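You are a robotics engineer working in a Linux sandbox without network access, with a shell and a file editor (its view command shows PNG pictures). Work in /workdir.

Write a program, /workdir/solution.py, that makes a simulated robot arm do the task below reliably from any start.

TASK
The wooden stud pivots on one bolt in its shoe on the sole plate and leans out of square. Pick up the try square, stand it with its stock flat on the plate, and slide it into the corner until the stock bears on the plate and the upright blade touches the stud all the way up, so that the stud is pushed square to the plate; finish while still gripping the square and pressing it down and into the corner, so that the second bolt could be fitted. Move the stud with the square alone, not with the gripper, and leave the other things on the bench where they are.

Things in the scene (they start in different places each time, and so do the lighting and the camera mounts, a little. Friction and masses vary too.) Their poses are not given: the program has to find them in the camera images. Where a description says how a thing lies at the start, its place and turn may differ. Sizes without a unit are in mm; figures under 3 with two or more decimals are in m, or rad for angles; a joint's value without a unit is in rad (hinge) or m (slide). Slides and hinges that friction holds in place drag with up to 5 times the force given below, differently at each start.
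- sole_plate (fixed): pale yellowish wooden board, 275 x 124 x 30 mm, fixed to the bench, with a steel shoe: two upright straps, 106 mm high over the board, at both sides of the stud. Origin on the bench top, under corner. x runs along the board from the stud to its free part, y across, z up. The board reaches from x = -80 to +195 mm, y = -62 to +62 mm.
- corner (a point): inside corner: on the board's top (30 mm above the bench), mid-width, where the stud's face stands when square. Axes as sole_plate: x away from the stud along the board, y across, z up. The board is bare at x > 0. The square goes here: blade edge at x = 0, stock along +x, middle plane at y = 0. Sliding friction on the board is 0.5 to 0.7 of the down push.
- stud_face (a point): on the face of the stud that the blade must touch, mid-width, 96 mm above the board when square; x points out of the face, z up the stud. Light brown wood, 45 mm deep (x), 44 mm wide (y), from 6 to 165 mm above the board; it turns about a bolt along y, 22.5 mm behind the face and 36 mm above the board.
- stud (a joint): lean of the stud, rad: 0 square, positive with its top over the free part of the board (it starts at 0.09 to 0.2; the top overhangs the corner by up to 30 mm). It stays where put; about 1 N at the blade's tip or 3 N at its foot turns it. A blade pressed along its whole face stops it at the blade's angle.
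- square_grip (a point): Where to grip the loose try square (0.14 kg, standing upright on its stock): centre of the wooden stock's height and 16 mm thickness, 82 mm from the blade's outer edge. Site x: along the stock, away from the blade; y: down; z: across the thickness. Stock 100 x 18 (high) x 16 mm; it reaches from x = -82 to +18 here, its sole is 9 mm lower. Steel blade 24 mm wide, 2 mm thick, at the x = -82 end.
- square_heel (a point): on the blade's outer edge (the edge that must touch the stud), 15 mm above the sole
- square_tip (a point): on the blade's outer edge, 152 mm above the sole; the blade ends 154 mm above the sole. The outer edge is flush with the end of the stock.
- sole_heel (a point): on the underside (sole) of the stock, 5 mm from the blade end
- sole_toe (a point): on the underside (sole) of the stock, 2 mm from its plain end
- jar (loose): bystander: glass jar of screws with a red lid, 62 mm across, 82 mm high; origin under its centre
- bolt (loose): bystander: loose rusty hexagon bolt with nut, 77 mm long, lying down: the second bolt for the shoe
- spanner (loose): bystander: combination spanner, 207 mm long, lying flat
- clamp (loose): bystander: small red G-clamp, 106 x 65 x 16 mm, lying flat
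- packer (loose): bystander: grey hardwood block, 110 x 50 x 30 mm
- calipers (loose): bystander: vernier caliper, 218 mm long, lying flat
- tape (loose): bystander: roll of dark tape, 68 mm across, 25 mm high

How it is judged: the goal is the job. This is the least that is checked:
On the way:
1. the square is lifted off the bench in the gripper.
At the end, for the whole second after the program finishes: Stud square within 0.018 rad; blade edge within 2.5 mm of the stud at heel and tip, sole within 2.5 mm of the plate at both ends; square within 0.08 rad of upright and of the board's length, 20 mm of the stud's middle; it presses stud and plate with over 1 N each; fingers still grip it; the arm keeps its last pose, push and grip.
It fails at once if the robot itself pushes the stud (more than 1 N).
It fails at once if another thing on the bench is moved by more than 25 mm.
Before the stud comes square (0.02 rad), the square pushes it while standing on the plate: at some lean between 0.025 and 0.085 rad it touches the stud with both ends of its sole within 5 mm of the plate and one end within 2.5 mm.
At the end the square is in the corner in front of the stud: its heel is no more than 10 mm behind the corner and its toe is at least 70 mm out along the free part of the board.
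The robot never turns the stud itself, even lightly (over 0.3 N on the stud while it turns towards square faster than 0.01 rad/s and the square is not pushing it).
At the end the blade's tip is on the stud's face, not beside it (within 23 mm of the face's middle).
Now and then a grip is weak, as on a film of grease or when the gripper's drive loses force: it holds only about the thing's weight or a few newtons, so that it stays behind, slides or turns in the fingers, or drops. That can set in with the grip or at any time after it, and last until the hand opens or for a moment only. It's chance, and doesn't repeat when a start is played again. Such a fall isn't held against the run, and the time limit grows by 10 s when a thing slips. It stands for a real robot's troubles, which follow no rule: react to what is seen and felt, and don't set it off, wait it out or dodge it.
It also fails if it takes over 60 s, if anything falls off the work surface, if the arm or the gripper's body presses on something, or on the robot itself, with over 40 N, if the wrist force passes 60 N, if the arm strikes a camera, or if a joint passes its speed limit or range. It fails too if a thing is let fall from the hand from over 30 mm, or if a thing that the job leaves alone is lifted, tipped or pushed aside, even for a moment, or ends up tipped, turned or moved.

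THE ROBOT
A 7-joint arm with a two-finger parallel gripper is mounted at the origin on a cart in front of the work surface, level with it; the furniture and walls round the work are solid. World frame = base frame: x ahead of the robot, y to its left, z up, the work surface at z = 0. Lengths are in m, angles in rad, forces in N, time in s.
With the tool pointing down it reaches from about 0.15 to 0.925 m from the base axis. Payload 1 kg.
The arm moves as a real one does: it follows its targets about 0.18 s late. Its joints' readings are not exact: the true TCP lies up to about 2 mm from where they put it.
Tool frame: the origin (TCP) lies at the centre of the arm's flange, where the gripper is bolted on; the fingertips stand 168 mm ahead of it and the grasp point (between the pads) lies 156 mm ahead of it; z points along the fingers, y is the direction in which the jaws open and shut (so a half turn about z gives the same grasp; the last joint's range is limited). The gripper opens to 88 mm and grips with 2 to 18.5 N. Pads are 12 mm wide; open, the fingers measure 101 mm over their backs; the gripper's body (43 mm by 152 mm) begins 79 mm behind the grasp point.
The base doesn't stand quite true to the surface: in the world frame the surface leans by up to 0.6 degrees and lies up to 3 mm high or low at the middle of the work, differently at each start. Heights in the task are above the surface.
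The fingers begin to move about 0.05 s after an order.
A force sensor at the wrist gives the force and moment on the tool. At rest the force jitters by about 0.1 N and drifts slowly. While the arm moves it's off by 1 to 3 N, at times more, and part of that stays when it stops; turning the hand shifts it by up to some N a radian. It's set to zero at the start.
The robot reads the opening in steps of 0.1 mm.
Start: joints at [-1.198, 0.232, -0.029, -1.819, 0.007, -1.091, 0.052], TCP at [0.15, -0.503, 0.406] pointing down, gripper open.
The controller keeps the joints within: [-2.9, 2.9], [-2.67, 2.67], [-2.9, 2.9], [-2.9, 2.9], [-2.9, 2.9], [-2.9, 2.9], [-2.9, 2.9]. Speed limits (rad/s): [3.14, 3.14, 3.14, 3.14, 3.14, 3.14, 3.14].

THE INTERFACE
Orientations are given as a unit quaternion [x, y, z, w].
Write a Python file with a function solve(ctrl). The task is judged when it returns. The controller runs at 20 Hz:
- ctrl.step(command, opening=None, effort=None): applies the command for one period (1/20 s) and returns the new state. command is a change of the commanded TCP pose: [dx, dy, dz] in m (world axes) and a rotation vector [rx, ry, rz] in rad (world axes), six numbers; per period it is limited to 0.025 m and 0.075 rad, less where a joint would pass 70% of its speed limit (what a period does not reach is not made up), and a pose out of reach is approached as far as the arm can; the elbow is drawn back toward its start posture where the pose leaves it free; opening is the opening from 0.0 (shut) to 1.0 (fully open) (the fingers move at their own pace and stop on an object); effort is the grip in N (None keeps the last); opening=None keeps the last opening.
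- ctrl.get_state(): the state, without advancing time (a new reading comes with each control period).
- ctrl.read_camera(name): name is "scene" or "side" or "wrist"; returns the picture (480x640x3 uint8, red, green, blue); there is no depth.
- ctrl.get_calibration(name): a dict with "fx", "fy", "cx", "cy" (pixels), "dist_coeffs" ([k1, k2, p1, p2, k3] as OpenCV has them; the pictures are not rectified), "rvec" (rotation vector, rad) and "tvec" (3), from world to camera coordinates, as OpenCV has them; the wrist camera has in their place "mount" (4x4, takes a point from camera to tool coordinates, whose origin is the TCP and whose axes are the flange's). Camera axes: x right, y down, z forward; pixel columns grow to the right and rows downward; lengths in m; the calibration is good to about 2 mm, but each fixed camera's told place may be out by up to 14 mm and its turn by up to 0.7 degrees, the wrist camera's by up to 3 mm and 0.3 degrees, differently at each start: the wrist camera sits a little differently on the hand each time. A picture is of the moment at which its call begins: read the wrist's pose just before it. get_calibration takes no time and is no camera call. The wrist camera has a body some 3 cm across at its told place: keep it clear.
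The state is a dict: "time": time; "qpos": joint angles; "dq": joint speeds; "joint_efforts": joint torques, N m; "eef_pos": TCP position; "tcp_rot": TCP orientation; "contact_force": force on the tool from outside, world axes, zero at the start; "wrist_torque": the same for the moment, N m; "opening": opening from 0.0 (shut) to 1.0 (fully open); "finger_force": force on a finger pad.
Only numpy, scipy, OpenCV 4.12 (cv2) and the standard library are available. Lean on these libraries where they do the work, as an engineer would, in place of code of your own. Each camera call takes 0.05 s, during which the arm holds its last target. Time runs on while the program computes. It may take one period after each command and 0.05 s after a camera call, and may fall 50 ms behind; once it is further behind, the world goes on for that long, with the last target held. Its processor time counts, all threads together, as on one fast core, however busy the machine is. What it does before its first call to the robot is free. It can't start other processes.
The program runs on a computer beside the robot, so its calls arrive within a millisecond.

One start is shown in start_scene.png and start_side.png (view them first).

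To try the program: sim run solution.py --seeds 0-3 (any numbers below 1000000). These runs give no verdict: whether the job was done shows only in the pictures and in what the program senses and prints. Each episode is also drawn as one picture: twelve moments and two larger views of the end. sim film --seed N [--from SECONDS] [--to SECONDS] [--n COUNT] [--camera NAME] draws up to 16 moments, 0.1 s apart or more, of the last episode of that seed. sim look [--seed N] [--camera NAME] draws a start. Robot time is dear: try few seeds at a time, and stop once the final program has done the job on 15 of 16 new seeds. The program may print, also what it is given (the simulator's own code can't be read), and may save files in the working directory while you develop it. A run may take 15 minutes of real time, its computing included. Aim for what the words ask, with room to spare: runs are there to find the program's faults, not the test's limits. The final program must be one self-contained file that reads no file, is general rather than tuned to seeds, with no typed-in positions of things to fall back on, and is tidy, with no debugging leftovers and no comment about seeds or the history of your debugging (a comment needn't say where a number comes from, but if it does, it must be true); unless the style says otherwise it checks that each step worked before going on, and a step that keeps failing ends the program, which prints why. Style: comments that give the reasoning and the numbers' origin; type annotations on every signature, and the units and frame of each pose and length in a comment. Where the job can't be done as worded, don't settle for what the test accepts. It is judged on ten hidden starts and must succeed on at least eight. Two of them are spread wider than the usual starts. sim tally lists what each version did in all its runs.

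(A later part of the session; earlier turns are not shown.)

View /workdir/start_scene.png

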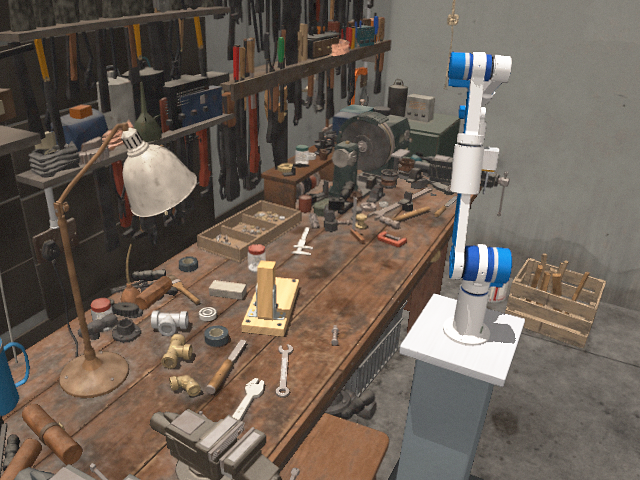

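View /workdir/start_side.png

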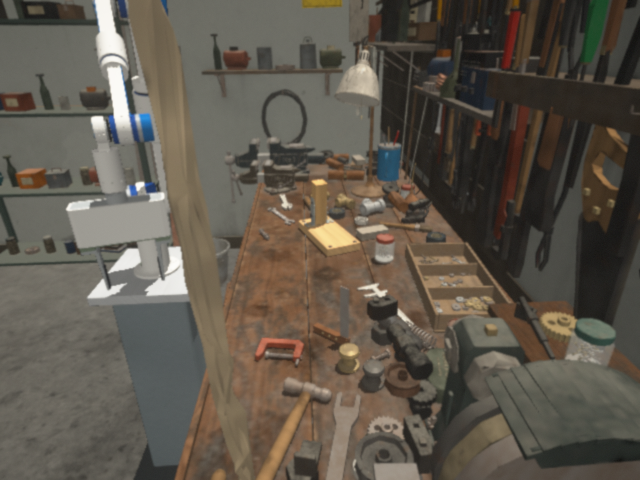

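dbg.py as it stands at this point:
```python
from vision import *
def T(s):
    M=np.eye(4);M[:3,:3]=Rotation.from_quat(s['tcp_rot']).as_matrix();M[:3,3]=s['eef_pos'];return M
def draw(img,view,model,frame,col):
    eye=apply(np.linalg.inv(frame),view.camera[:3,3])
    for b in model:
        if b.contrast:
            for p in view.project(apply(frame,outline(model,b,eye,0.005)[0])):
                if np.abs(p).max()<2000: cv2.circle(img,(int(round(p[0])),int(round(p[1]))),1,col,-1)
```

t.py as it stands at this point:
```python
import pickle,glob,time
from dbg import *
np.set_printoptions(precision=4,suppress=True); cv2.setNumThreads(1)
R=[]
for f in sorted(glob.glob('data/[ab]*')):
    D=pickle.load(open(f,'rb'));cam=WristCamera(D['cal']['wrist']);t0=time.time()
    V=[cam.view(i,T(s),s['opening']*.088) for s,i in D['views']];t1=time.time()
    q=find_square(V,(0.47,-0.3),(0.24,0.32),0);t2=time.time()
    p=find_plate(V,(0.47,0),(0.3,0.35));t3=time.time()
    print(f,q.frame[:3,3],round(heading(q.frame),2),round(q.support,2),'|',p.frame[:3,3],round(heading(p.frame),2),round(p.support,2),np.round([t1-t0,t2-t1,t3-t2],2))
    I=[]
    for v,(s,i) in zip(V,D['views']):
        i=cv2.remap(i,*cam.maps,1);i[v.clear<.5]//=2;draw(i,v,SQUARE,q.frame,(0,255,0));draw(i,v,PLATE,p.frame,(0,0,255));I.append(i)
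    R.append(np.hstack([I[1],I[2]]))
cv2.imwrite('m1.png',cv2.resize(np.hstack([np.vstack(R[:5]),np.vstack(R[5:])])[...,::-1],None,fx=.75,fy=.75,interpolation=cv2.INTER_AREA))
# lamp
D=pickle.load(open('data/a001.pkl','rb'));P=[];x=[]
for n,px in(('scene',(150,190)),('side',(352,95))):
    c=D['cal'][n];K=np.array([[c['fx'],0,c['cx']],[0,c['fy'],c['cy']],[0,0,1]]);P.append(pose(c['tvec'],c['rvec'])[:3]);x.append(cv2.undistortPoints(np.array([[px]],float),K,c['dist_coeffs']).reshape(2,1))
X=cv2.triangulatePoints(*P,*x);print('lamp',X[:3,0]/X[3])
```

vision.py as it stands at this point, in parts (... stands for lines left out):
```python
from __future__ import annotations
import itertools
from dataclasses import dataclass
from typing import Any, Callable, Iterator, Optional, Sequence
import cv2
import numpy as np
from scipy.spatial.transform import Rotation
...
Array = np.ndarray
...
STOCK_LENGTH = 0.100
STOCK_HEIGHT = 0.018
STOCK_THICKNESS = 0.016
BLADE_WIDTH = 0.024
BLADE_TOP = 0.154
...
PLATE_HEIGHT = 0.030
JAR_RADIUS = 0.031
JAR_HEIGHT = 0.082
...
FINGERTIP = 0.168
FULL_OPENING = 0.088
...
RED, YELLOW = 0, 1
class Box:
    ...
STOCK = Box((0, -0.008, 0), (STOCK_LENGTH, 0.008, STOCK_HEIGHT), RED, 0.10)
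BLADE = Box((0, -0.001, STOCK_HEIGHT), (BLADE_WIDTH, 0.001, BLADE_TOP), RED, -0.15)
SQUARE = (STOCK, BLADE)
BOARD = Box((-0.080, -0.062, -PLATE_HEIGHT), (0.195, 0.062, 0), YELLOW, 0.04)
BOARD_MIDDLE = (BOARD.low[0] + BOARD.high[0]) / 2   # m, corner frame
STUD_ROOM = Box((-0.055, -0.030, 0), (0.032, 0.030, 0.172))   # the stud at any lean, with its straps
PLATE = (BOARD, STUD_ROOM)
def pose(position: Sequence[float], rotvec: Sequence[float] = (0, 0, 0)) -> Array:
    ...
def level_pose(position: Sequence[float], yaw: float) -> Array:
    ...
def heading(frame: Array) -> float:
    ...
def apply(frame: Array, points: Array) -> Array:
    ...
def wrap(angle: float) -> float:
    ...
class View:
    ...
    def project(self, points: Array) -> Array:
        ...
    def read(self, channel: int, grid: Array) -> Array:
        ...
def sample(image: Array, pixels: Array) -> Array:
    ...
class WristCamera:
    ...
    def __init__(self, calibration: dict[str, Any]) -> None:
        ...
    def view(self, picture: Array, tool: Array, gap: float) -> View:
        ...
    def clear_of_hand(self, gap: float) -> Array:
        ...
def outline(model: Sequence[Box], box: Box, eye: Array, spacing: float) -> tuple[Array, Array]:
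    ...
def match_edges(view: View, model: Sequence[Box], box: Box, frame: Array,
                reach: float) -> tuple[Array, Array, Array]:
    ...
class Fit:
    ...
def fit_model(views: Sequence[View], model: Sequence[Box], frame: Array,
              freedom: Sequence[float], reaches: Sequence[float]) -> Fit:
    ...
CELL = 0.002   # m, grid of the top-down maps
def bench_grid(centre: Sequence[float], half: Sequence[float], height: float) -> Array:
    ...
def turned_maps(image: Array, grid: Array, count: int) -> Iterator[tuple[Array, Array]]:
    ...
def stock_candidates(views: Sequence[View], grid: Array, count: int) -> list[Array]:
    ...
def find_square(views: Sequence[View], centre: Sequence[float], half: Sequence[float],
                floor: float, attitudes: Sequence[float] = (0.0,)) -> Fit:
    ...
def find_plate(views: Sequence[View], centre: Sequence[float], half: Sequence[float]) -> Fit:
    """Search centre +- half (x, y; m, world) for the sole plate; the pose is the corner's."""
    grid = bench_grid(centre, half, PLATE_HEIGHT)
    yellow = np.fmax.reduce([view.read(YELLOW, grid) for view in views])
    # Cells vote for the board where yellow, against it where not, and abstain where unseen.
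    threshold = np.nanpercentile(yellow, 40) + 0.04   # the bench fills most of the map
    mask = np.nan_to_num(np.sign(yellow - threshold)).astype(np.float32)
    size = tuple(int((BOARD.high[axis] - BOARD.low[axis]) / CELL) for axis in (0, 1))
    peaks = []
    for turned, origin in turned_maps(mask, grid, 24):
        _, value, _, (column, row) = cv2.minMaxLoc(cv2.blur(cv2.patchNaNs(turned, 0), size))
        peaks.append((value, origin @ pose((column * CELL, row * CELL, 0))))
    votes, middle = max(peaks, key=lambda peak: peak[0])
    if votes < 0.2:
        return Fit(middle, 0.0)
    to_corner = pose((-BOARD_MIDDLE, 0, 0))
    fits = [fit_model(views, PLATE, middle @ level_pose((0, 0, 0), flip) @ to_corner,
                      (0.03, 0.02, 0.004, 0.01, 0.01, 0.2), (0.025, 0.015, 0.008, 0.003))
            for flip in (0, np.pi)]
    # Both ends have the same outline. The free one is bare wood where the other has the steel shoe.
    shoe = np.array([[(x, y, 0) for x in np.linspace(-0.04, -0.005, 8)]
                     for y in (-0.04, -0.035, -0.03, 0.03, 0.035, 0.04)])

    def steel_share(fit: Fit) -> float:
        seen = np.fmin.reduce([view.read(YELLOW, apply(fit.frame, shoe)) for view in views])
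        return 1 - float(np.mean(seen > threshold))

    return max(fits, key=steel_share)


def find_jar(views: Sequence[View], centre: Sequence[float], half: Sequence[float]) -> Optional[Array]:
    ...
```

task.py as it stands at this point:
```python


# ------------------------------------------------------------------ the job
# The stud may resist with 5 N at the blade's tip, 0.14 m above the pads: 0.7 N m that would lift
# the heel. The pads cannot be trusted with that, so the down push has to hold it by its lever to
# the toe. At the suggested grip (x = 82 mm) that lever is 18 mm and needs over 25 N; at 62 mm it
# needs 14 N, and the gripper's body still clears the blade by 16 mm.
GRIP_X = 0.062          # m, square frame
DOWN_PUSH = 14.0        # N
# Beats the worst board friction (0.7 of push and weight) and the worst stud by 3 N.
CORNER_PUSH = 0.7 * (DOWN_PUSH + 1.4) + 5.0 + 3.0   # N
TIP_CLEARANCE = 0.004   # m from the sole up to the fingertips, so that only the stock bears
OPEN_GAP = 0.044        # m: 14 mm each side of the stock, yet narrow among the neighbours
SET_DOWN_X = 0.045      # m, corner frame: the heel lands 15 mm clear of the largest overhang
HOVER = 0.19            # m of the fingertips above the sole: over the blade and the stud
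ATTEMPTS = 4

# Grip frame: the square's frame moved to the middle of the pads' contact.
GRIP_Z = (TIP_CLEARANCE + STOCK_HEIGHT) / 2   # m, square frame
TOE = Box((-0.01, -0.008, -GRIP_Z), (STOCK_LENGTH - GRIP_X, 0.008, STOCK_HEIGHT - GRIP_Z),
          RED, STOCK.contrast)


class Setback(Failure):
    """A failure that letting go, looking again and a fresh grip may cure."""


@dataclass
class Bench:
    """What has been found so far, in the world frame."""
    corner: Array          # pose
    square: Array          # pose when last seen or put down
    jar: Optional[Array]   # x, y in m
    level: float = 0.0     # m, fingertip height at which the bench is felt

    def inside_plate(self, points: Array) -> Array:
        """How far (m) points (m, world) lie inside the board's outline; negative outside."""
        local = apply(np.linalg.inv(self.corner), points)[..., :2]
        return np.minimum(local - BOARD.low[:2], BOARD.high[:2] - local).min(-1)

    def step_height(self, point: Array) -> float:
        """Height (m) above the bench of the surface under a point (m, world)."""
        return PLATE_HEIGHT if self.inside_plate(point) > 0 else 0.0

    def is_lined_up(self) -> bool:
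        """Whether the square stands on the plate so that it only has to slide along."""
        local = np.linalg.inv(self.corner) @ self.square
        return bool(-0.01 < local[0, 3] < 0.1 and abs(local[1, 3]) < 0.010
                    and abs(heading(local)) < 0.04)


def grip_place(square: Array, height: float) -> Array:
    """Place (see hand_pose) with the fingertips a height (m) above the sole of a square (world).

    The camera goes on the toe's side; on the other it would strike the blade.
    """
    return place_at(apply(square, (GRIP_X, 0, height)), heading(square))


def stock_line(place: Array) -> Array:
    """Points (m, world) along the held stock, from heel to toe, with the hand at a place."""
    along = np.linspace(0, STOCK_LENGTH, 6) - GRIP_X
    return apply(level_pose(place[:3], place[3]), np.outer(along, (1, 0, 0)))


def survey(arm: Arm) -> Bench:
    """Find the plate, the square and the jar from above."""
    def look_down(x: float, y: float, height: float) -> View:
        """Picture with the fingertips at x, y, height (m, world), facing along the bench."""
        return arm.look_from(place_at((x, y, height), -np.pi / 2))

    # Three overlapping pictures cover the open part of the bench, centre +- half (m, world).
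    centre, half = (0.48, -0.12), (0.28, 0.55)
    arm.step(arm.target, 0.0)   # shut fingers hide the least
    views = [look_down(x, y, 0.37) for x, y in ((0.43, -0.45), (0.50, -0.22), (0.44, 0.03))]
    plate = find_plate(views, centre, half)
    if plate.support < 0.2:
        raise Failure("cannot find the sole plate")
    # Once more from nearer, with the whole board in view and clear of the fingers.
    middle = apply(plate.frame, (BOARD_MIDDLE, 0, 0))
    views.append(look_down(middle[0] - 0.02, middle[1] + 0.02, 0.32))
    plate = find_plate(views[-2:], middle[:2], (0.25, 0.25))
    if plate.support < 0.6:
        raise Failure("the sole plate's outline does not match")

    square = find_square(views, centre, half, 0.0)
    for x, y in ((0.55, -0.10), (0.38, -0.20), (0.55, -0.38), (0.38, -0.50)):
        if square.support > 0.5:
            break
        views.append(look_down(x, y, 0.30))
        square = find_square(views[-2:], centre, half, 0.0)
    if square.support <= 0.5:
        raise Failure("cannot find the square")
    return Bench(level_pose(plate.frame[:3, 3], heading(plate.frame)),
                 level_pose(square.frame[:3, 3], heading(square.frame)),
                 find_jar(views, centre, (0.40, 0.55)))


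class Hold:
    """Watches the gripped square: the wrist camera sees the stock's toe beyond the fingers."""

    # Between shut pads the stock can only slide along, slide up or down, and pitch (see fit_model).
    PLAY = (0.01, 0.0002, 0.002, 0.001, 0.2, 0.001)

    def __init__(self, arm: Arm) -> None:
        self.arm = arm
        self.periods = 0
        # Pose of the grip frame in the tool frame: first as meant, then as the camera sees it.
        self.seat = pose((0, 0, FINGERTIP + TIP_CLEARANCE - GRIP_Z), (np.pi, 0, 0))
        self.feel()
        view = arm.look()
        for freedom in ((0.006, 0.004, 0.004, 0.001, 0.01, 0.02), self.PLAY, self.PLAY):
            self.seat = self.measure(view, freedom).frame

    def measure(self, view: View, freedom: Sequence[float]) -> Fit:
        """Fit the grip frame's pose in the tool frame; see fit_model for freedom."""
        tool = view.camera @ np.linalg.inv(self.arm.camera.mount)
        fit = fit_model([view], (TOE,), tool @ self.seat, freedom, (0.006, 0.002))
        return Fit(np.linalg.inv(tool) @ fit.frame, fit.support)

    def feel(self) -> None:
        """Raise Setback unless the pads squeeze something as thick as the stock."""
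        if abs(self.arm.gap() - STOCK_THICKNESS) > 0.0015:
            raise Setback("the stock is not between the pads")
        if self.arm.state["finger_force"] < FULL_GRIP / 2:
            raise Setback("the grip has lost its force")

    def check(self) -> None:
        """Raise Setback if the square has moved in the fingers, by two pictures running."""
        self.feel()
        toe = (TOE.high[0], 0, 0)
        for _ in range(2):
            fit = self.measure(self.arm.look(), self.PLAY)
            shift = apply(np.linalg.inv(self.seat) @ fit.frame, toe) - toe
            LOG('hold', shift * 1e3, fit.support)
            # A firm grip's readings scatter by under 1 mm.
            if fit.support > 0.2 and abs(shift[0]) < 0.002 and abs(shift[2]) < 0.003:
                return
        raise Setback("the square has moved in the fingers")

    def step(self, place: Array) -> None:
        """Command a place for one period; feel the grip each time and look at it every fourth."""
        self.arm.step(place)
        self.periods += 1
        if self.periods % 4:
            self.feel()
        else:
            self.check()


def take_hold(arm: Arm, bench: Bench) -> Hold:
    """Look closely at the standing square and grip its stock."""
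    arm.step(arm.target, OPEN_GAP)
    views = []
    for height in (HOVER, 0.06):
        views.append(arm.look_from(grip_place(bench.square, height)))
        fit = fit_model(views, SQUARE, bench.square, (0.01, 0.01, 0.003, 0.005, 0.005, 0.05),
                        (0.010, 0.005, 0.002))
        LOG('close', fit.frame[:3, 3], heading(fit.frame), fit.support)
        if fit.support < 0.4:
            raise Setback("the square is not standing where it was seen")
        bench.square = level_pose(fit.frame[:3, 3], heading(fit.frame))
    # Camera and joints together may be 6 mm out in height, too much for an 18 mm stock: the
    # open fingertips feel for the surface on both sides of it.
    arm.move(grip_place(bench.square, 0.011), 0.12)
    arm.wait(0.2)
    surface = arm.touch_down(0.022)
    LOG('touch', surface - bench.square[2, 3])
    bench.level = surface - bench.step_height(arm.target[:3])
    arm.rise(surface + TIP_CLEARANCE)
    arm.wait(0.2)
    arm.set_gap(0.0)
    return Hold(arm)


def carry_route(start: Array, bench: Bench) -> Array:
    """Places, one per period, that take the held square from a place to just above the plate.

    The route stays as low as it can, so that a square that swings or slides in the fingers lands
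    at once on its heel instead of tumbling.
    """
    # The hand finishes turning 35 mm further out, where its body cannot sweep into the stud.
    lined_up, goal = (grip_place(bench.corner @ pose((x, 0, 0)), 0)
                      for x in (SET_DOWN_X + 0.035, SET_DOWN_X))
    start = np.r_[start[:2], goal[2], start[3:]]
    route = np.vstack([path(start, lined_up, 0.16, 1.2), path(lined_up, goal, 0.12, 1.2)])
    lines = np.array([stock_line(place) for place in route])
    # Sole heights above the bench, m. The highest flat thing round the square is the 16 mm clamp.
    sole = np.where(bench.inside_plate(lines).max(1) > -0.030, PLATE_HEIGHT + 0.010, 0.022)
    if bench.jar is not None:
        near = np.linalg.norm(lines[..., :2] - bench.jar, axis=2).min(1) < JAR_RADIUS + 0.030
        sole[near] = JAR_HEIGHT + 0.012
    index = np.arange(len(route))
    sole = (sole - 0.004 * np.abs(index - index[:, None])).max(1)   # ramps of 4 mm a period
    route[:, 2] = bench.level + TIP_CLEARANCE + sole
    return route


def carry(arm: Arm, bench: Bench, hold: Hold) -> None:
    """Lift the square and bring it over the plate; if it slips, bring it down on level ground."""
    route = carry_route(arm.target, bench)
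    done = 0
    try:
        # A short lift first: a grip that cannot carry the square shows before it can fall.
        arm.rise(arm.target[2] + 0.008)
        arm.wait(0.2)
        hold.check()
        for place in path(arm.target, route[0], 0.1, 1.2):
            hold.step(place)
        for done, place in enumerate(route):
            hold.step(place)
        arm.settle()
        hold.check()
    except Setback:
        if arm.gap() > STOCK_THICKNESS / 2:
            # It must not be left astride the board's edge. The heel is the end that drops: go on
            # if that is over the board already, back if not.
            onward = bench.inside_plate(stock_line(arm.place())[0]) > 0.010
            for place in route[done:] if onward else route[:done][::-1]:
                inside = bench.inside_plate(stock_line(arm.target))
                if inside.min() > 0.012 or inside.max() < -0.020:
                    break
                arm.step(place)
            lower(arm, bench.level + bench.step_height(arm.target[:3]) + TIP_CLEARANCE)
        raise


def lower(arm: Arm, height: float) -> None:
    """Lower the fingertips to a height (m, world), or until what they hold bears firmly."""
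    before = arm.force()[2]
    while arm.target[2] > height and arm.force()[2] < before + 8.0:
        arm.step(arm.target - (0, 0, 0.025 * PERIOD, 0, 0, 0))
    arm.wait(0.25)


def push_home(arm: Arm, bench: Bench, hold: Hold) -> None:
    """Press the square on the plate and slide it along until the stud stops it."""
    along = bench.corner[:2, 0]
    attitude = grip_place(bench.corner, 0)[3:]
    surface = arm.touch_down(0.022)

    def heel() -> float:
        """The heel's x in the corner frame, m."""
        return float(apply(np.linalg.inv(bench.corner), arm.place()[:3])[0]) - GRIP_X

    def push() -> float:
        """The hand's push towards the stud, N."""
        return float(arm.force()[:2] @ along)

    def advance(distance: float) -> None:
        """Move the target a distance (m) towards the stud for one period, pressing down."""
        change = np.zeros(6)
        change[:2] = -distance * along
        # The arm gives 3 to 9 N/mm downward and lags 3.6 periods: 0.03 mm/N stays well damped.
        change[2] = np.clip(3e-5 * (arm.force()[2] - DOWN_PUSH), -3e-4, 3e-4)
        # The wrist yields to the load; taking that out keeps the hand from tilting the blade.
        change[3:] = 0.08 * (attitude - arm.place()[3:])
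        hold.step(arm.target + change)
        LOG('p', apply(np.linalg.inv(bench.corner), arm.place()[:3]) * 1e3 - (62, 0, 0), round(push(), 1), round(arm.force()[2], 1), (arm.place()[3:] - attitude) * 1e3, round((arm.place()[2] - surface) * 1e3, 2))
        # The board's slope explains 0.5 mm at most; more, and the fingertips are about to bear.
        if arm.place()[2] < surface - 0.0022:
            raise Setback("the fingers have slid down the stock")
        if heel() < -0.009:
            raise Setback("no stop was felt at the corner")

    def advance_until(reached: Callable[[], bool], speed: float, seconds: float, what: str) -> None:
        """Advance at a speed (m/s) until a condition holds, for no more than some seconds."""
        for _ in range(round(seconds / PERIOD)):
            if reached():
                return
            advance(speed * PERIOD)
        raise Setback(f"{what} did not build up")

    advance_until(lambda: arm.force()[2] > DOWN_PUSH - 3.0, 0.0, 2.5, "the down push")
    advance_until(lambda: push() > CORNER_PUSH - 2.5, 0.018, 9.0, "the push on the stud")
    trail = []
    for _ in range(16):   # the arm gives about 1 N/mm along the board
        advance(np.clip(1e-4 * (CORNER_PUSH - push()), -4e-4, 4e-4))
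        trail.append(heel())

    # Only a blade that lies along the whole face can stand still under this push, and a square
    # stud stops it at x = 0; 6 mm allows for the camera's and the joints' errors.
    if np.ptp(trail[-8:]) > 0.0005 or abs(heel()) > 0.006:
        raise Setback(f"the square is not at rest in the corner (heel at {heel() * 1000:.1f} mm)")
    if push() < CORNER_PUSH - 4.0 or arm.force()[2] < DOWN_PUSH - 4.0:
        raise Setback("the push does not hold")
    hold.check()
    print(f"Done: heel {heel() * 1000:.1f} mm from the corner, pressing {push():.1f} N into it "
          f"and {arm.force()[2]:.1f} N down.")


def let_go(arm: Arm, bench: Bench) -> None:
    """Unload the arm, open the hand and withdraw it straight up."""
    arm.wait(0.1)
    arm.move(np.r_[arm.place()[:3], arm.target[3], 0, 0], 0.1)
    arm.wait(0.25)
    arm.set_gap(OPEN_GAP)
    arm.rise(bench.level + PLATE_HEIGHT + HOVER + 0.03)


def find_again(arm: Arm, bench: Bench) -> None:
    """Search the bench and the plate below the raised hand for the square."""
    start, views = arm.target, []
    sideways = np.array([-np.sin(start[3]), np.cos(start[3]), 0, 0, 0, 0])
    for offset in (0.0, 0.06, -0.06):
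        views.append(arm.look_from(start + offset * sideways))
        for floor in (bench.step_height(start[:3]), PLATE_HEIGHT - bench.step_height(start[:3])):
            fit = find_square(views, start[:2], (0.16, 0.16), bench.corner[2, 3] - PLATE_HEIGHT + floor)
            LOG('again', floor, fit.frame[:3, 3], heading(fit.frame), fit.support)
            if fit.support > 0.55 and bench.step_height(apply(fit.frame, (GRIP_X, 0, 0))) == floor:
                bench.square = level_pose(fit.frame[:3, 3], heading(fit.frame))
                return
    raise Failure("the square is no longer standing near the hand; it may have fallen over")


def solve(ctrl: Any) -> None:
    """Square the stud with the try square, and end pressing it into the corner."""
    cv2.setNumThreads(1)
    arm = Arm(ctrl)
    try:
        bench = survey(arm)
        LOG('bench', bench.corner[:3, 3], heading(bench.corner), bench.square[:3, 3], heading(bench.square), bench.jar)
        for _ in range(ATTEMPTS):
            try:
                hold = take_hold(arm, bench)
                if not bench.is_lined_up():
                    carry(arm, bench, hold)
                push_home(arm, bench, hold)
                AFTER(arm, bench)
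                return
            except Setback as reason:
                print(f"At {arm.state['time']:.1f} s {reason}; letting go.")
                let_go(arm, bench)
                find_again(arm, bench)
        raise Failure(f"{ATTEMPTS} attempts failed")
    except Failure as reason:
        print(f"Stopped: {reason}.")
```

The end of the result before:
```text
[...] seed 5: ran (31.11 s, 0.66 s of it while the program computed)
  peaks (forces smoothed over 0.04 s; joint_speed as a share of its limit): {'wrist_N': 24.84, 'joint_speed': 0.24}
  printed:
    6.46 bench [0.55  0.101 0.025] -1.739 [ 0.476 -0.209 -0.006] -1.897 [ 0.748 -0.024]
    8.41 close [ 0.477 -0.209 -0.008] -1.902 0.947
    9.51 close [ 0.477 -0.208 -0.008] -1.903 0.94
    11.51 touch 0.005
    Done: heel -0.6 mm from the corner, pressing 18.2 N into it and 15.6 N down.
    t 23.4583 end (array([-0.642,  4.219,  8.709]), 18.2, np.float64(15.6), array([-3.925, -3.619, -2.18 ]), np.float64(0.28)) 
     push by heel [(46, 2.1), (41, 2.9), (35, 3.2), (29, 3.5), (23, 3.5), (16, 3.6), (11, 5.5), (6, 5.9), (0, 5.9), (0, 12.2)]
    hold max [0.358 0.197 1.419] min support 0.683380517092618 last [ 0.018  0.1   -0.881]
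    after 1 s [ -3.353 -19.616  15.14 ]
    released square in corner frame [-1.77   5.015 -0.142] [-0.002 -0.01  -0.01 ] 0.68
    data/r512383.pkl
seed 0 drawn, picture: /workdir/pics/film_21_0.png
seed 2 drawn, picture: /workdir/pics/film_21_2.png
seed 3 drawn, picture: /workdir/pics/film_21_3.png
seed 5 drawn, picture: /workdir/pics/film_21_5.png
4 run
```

```bash
cd /workdir; cat > show.py <<'E'
import pickle,sys,numpy as np
np.set_printoptions(precision=2,suppress=True,linewidth=200)
D=pickle.load(open(sys.argv[1],'rb'));a,b,k=float(sys.argv[2]),float(sys.argv[3]),int(sys.argv[4]);n=0
for t,g,x in D['L']:
    if a<t<b:
        n+=g=='p'
        if g!='p' or n%k==0: print(round(t,2),g,*x)
E
python3 show.py data/r450956.pkl 16.5 18 1;python3 show.py data/r450956.pkl 25 31 3; python3 show.py data/r450956.pkl 38 39.5 2
```

View /workdir/pics/film_21_0.png

```text
17.39 hold [-0.39  0.26 -1.52] 0.9105902383493822
17.39 p [45.    0.69  8.71] -0.3 4.0 [ 0.63 -1.23  1.33] -0.22
17.44 p [45.12  0.78  8.  ] -0.0 3.8 [ 0.21 -1.23  1.53] -0.92
17.49 p [45.21  0.79  7.67] -0.1 3.7 [ 0.13 -1.27  1.53] -1.26
17.54 p [45.33  0.74  7.28] -0.2 3.7 [-0.14 -1.27  1.29] -1.65
17.64 hold [-0.63  0.23 -2.85] 0.8844968219136082
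17.64 p [45.42  0.76  6.95] -0.3 3.7 [-0.28 -1.23  1.2 ] -1.98
17.69 p [45.53  0.66  6.31] -0.1 3.9 [-0.35 -1.25  0.69] -2.62
26.04 p [44.58 -0.99  5.13] 0.9 11.6 [ 4.7  -1.46  1.57] -0.02
26.14 hold [-0.09 -0.04 -0.25] 0.9369321423907613
26.24 p [44.31 -0.14  5.09] 2.3 12.5 [ 3.66 -1.94  2.9 ] -0.07
26.39 hold [-0.12 -0.04 -0.38] 0.9333900629087936
26.44 p [43.17  1.02  5.13] 3.6 11.8 [ 0.64 -2.35  4.52] -0.02
26.64 hold [-0.09 -0.03 -0.28] 0.9350562871888627
26.64 p [41.68  1.87  5.14] 3.9 11.3 [-0.77 -1.99  5.56] -0.02
26.79 p [39.46  2.61  5.17] 4.0 11.1 [-1.91 -1.65  5.59] 0.02
26.89 hold [-0.07 -0.04 -0.14] 0.9175617306731468
26.99 p [37.75  2.99  5.16] 6.0 12.5 [-2.86 -2.21  4.46] 0.01
27.14 hold [-0.05  0.   -0.32] 0.9240933795307957
27.19 p [37.39  3.06  5.14] 7.8 14.2 [-4.98 -3.85  2.56] -0.01
27.39 hold [-0.01 -0.01 -0.24] 0.9260854499284611
27.39 p [36.15  3.39  5.16] 7.5 13.5 [-5.53 -3.9   2.37] 0.0
27.54 p [34.1   3.86  5.19] 7.5 13.1 [-5.29 -3.67  2.49] 0.04
27.64 hold [-0.02 -0.04 -0.31] 0.9194224157998728
27.74 p [31.91  4.21  5.17] 7.6 12.9 [-5.05 -3.28  2.28] 0.02
27.89 hold [-0.02 -0.04 -0.27] 0.9299658841865007
27.94 p [29.18  4.52  5.21] 7.8 13.0 [-4.12 -2.47  2.17] 0.06
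28.14 hold [ 0.02 -0.01 -0.1 ] 0.9270055016805959
28.14 p [27.1   4.7   5.23] 7.4 13.1 [-3.33 -1.88  2.02] 0.08
28.29 p [24.25  4.85  5.23] 7.5 13.3 [-2.27 -1.27  1.74] 0.08
28.39 hold [ 0.02 -0.01 -0.05] 0.928125070971112
28.49 p [21.3   5.03  5.26] 7.7 13.4 [-1.63 -0.74  1.52] 0.11
28.64 hold [ 0.01 -0.03 -0.26] 0.9339854218239008
28.69 p [18.39  5.16  5.27] 7.4 13.7 [-1.13 -0.47  1.28] 0.12
28.89 hold [-0.02 -0.03 -0.26] 0.930221114047738
28.89 p [16.45  5.18  5.24] 7.9 13.7 [-0.96 -0.52  0.95] 0.08
29.04 p [16.4   5.17  5.23] 12.6 15.6 [-2.55 -2.95 -0.58] 0.07
29.14 hold [ 0.05  0.04 -0.39] 0.9128512892612192
29.24 p [16.33  5.18  5.26] 15.1 16.3 [-4.41 -5.1  -1.61] 0.11
29.39 hold [ 0.01  0.07 -0.7 ] 0.9233046243357104
29.44 p [16.18  5.22  5.3 ] 17.2 16.5 [-7.24 -6.69 -2.21] 0.15
29.64 hold [ 0.13  0.13 -0.88] 0.9160480942837027
29.64 p [16.21  5.2   5.25] 18.1 16.4 [-7.76 -7.24 -2.54] 0.1
29.79 p [16.19  5.18  5.25] 18.3 16.3 [-7.18 -7.07 -2.61] 0.1
29.89 hold [ 0.14  0.09 -0.99] 0.9168915859488553
29.99 p [16.2   5.18  5.25] 19.3 16.9 [-5.23 -6.71 -2.64] 0.09
30.14 hold [ 0.18  0.08 -0.63] 0.9127337433571039
30.19 p [16.16  5.17  5.22] 18.7 17.4 [-4.29 -5.27 -2.87] 0.07
30.39 hold [ 0.22  0.07 -0.42] 0.9173628341319949
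30.39 p [16.15  5.21  5.29] 18.1 16.4 [-3.7  -4.13 -2.38] 0.14
39.04 p [16.09  3.84  4.42] -0.3 3.6 [ 6.29 -0.59  1.93] -0.88
39.19 hold [0.4  0.25 0.34] 0.9208684522052144
39.19 p [16.06  3.91  3.31] -0.5 3.7 [ 5.78 -0.71  1.52] -1.98
```

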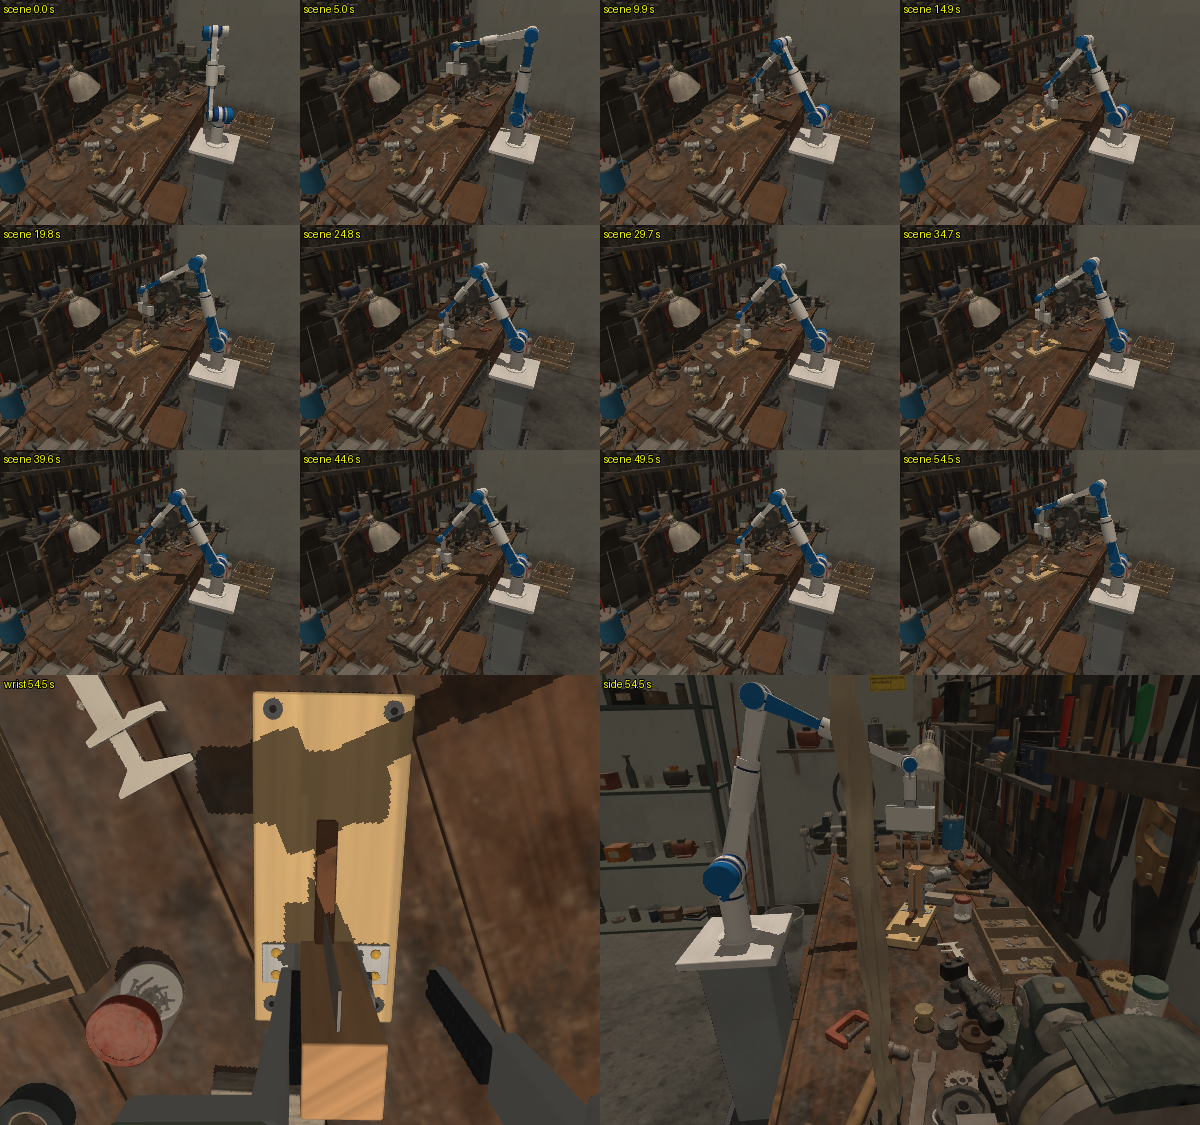

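```bash
cd /workdir; cat > t4.py <<'E'
import pickle,sys
from dbg import *
np.set_printoptions(precision=4,suppress=True)
D=pickle.load(open('data/r450956.pkl','rb'));cam=WristCamera(D['cal'])
V=[cam.view(i,T(s),s['opening']*.088) for s,i in D['ims'][:4]]
p0=find_plate(V[:3],(0.48,-.12),(.28,.55));print(p0.frame[:3,3],p0.support)
p=find_plate(V[2:],apply(p0.frame,(.0575,0,0))[:2],(.25,.25));print(p.frame[:3,3],p.support)
I=[];J=[]
for v,(s,i) in list(zip(V,D['ims']))[2:]:
    i=cv2.remap(i,*cam.maps,1);i[v.clear<.5]//=2;draw(i,v,PLATE,p.frame,(0,0,255));I.append(i[...,::-1]);J.append(cv2.applyColorMap(np.uint8(np.clip(v.channels[1]*800+100,0,255)),cv2.COLORMAP_TURBO))
cv2.imwrite('m1.png',np.vstack([np.hstack(I),np.hstack(J)]))
E
python3 t4.py
```

View /workdir/m1.png

```text
[0.6006 0.0414 0.0339] 0.9486573028564453
[0.6077 0.0561 0.0313] 0.8235385439811497
```

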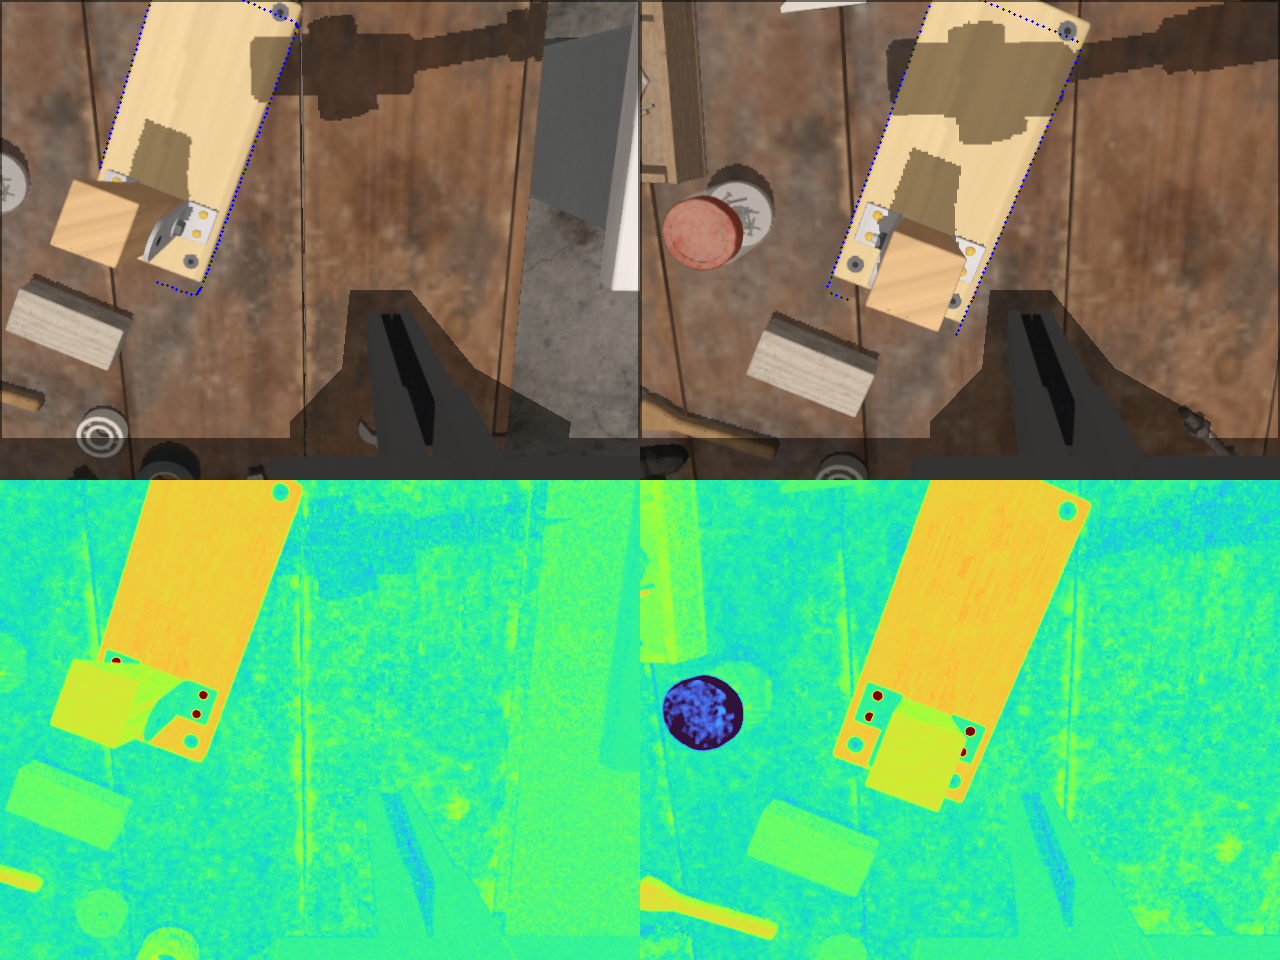

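```bash
cd /workdir; python3 - <<'E'
s=open('vision.py').read()
a=s.index("    to_corner = pose");b=s.index("    # Both ends have")
s=s[:a]+'''    # The stud is yellowish too and drags the vote along the board, so try several starts.
    fits = [max((fit_model(views, PLATE,
                           middle @ level_pose((0, 0, 0), flip) @ pose((shift - BOARD_MIDDLE, 0, 0)),
                           (0.03, 0.02, 0.004, 0.01, 0.01, 0.2), (0.015, 0.008, 0.003))
                 for shift in (-0.03, -0.015, 0, 0.015, 0.03)), key=lambda fit: fit.support)
            for flip in (0, np.pi)]
'''+s[b:]
open('vision.py','w').write(s)
s=open('task.py').read()
s=s.replace("middle[1] + 0.02, 0.32","middle[1] - 0.04, 0.32").replace("find_plate(views[-2:], middle","find_plate(views[1:], middle").replace("ATTEMPTS = 4","ATTEMPTS = 5")
open('task.py','w').write(s)
E
sed -i 's/find_plate(V\[2:\]/find_plate(V[1:]/' t4.py; python3 t4.py; python3 t.py | cut -d'|' -f2
cat > lean.py <<'E'
import pickle,sys,glob
from dbg import *
np.set_printoptions(precision=4,suppress=True)
R=[]
for f in sys.argv[1:]:
    D=pickle.load(open(f,'rb'))
    if 'p' not in D: continue
    cam=WristCamera(D['cal']);V=[cam.view(i,T(s),s['opening']*.088) for s,i in D['ims'][-2:]]
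    S=(Box((-.0225,-.022,.06),(.0225,.022,.129),YELLOW,.02),)
    piv=D['p']@pose((-.0225,0,.036))
    q=fit_model(V,S,piv,(1e-5,.003,.002,1e-5,.2,1e-5),(.012,.005,.002))
    print(f,'lean',Rotation.from_matrix((np.linalg.inv(piv)@q.frame)[:3,:3]).as_rotvec()[1].round(4),round(q.support,2))
    I=[]
    for v,(s,i) in zip(V,D['ims'][-2:]):
        i=cv2.remap(i,*cam.maps,1);draw(i,v,S,piv,(255,0,0));draw(i,v,PLATE,D['p'],(0,0,255));draw(i,v,SQUARE,D['q'],(0,255,0));I.append(i[...,::-1])
    R.append(np.vstack(I))
cv2.imwrite('m1.png',np.hstack(R[:3]))
E
python3 lean.py data/r*.pkl
```

View /workdir/m1.png

```text
[0.6006 0.0414 0.0339] 0.9487085723876953
[0.6014 0.0412 0.032 ] 0.9781639044233363
 [0.4199 0.181  0.0267] -1.42 0.99 [0.04 0.24 0.13]
 [0.6001 0.0419 0.0316] -1.95 0.88 [0.03 0.24 0.13]
 [0.5429 0.1602 0.03  ] 1.96 0.0 [0.02 0.7  0.07]
 [0.5732 0.0804 0.027 ] -1.89 0.87 [0.02 0.24 0.12]
 [0.4968 0.0243 0.0278] -1.35 0.86 [0.02 0.25 0.13]
 [0.4962 0.2041 0.0273] -1.78 0.99 [0.02 0.25 0.14]
 [0.4505 0.1024 0.0287] -1.9 0.99 [0.02 0.25 0.13]
 [0.4548 0.1783 0.0272] -1.34 1.0 [0.02 0.25 0.09]
 [0.5489 0.1019 0.0257] -1.74 1.0 [0.02 0.19 0.09]
 [0.4017 0.1583 0.0331] -1.67 0.96 [0.02 0.25 0.14]
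lamp [0.6865 0.4567 0.4807]
data/r467158.pkl lean -0.0169 0.57
data/r481598.pkl lean -0.0106 0.53
data/r512383.pkl lean -0.0248 0.56
```

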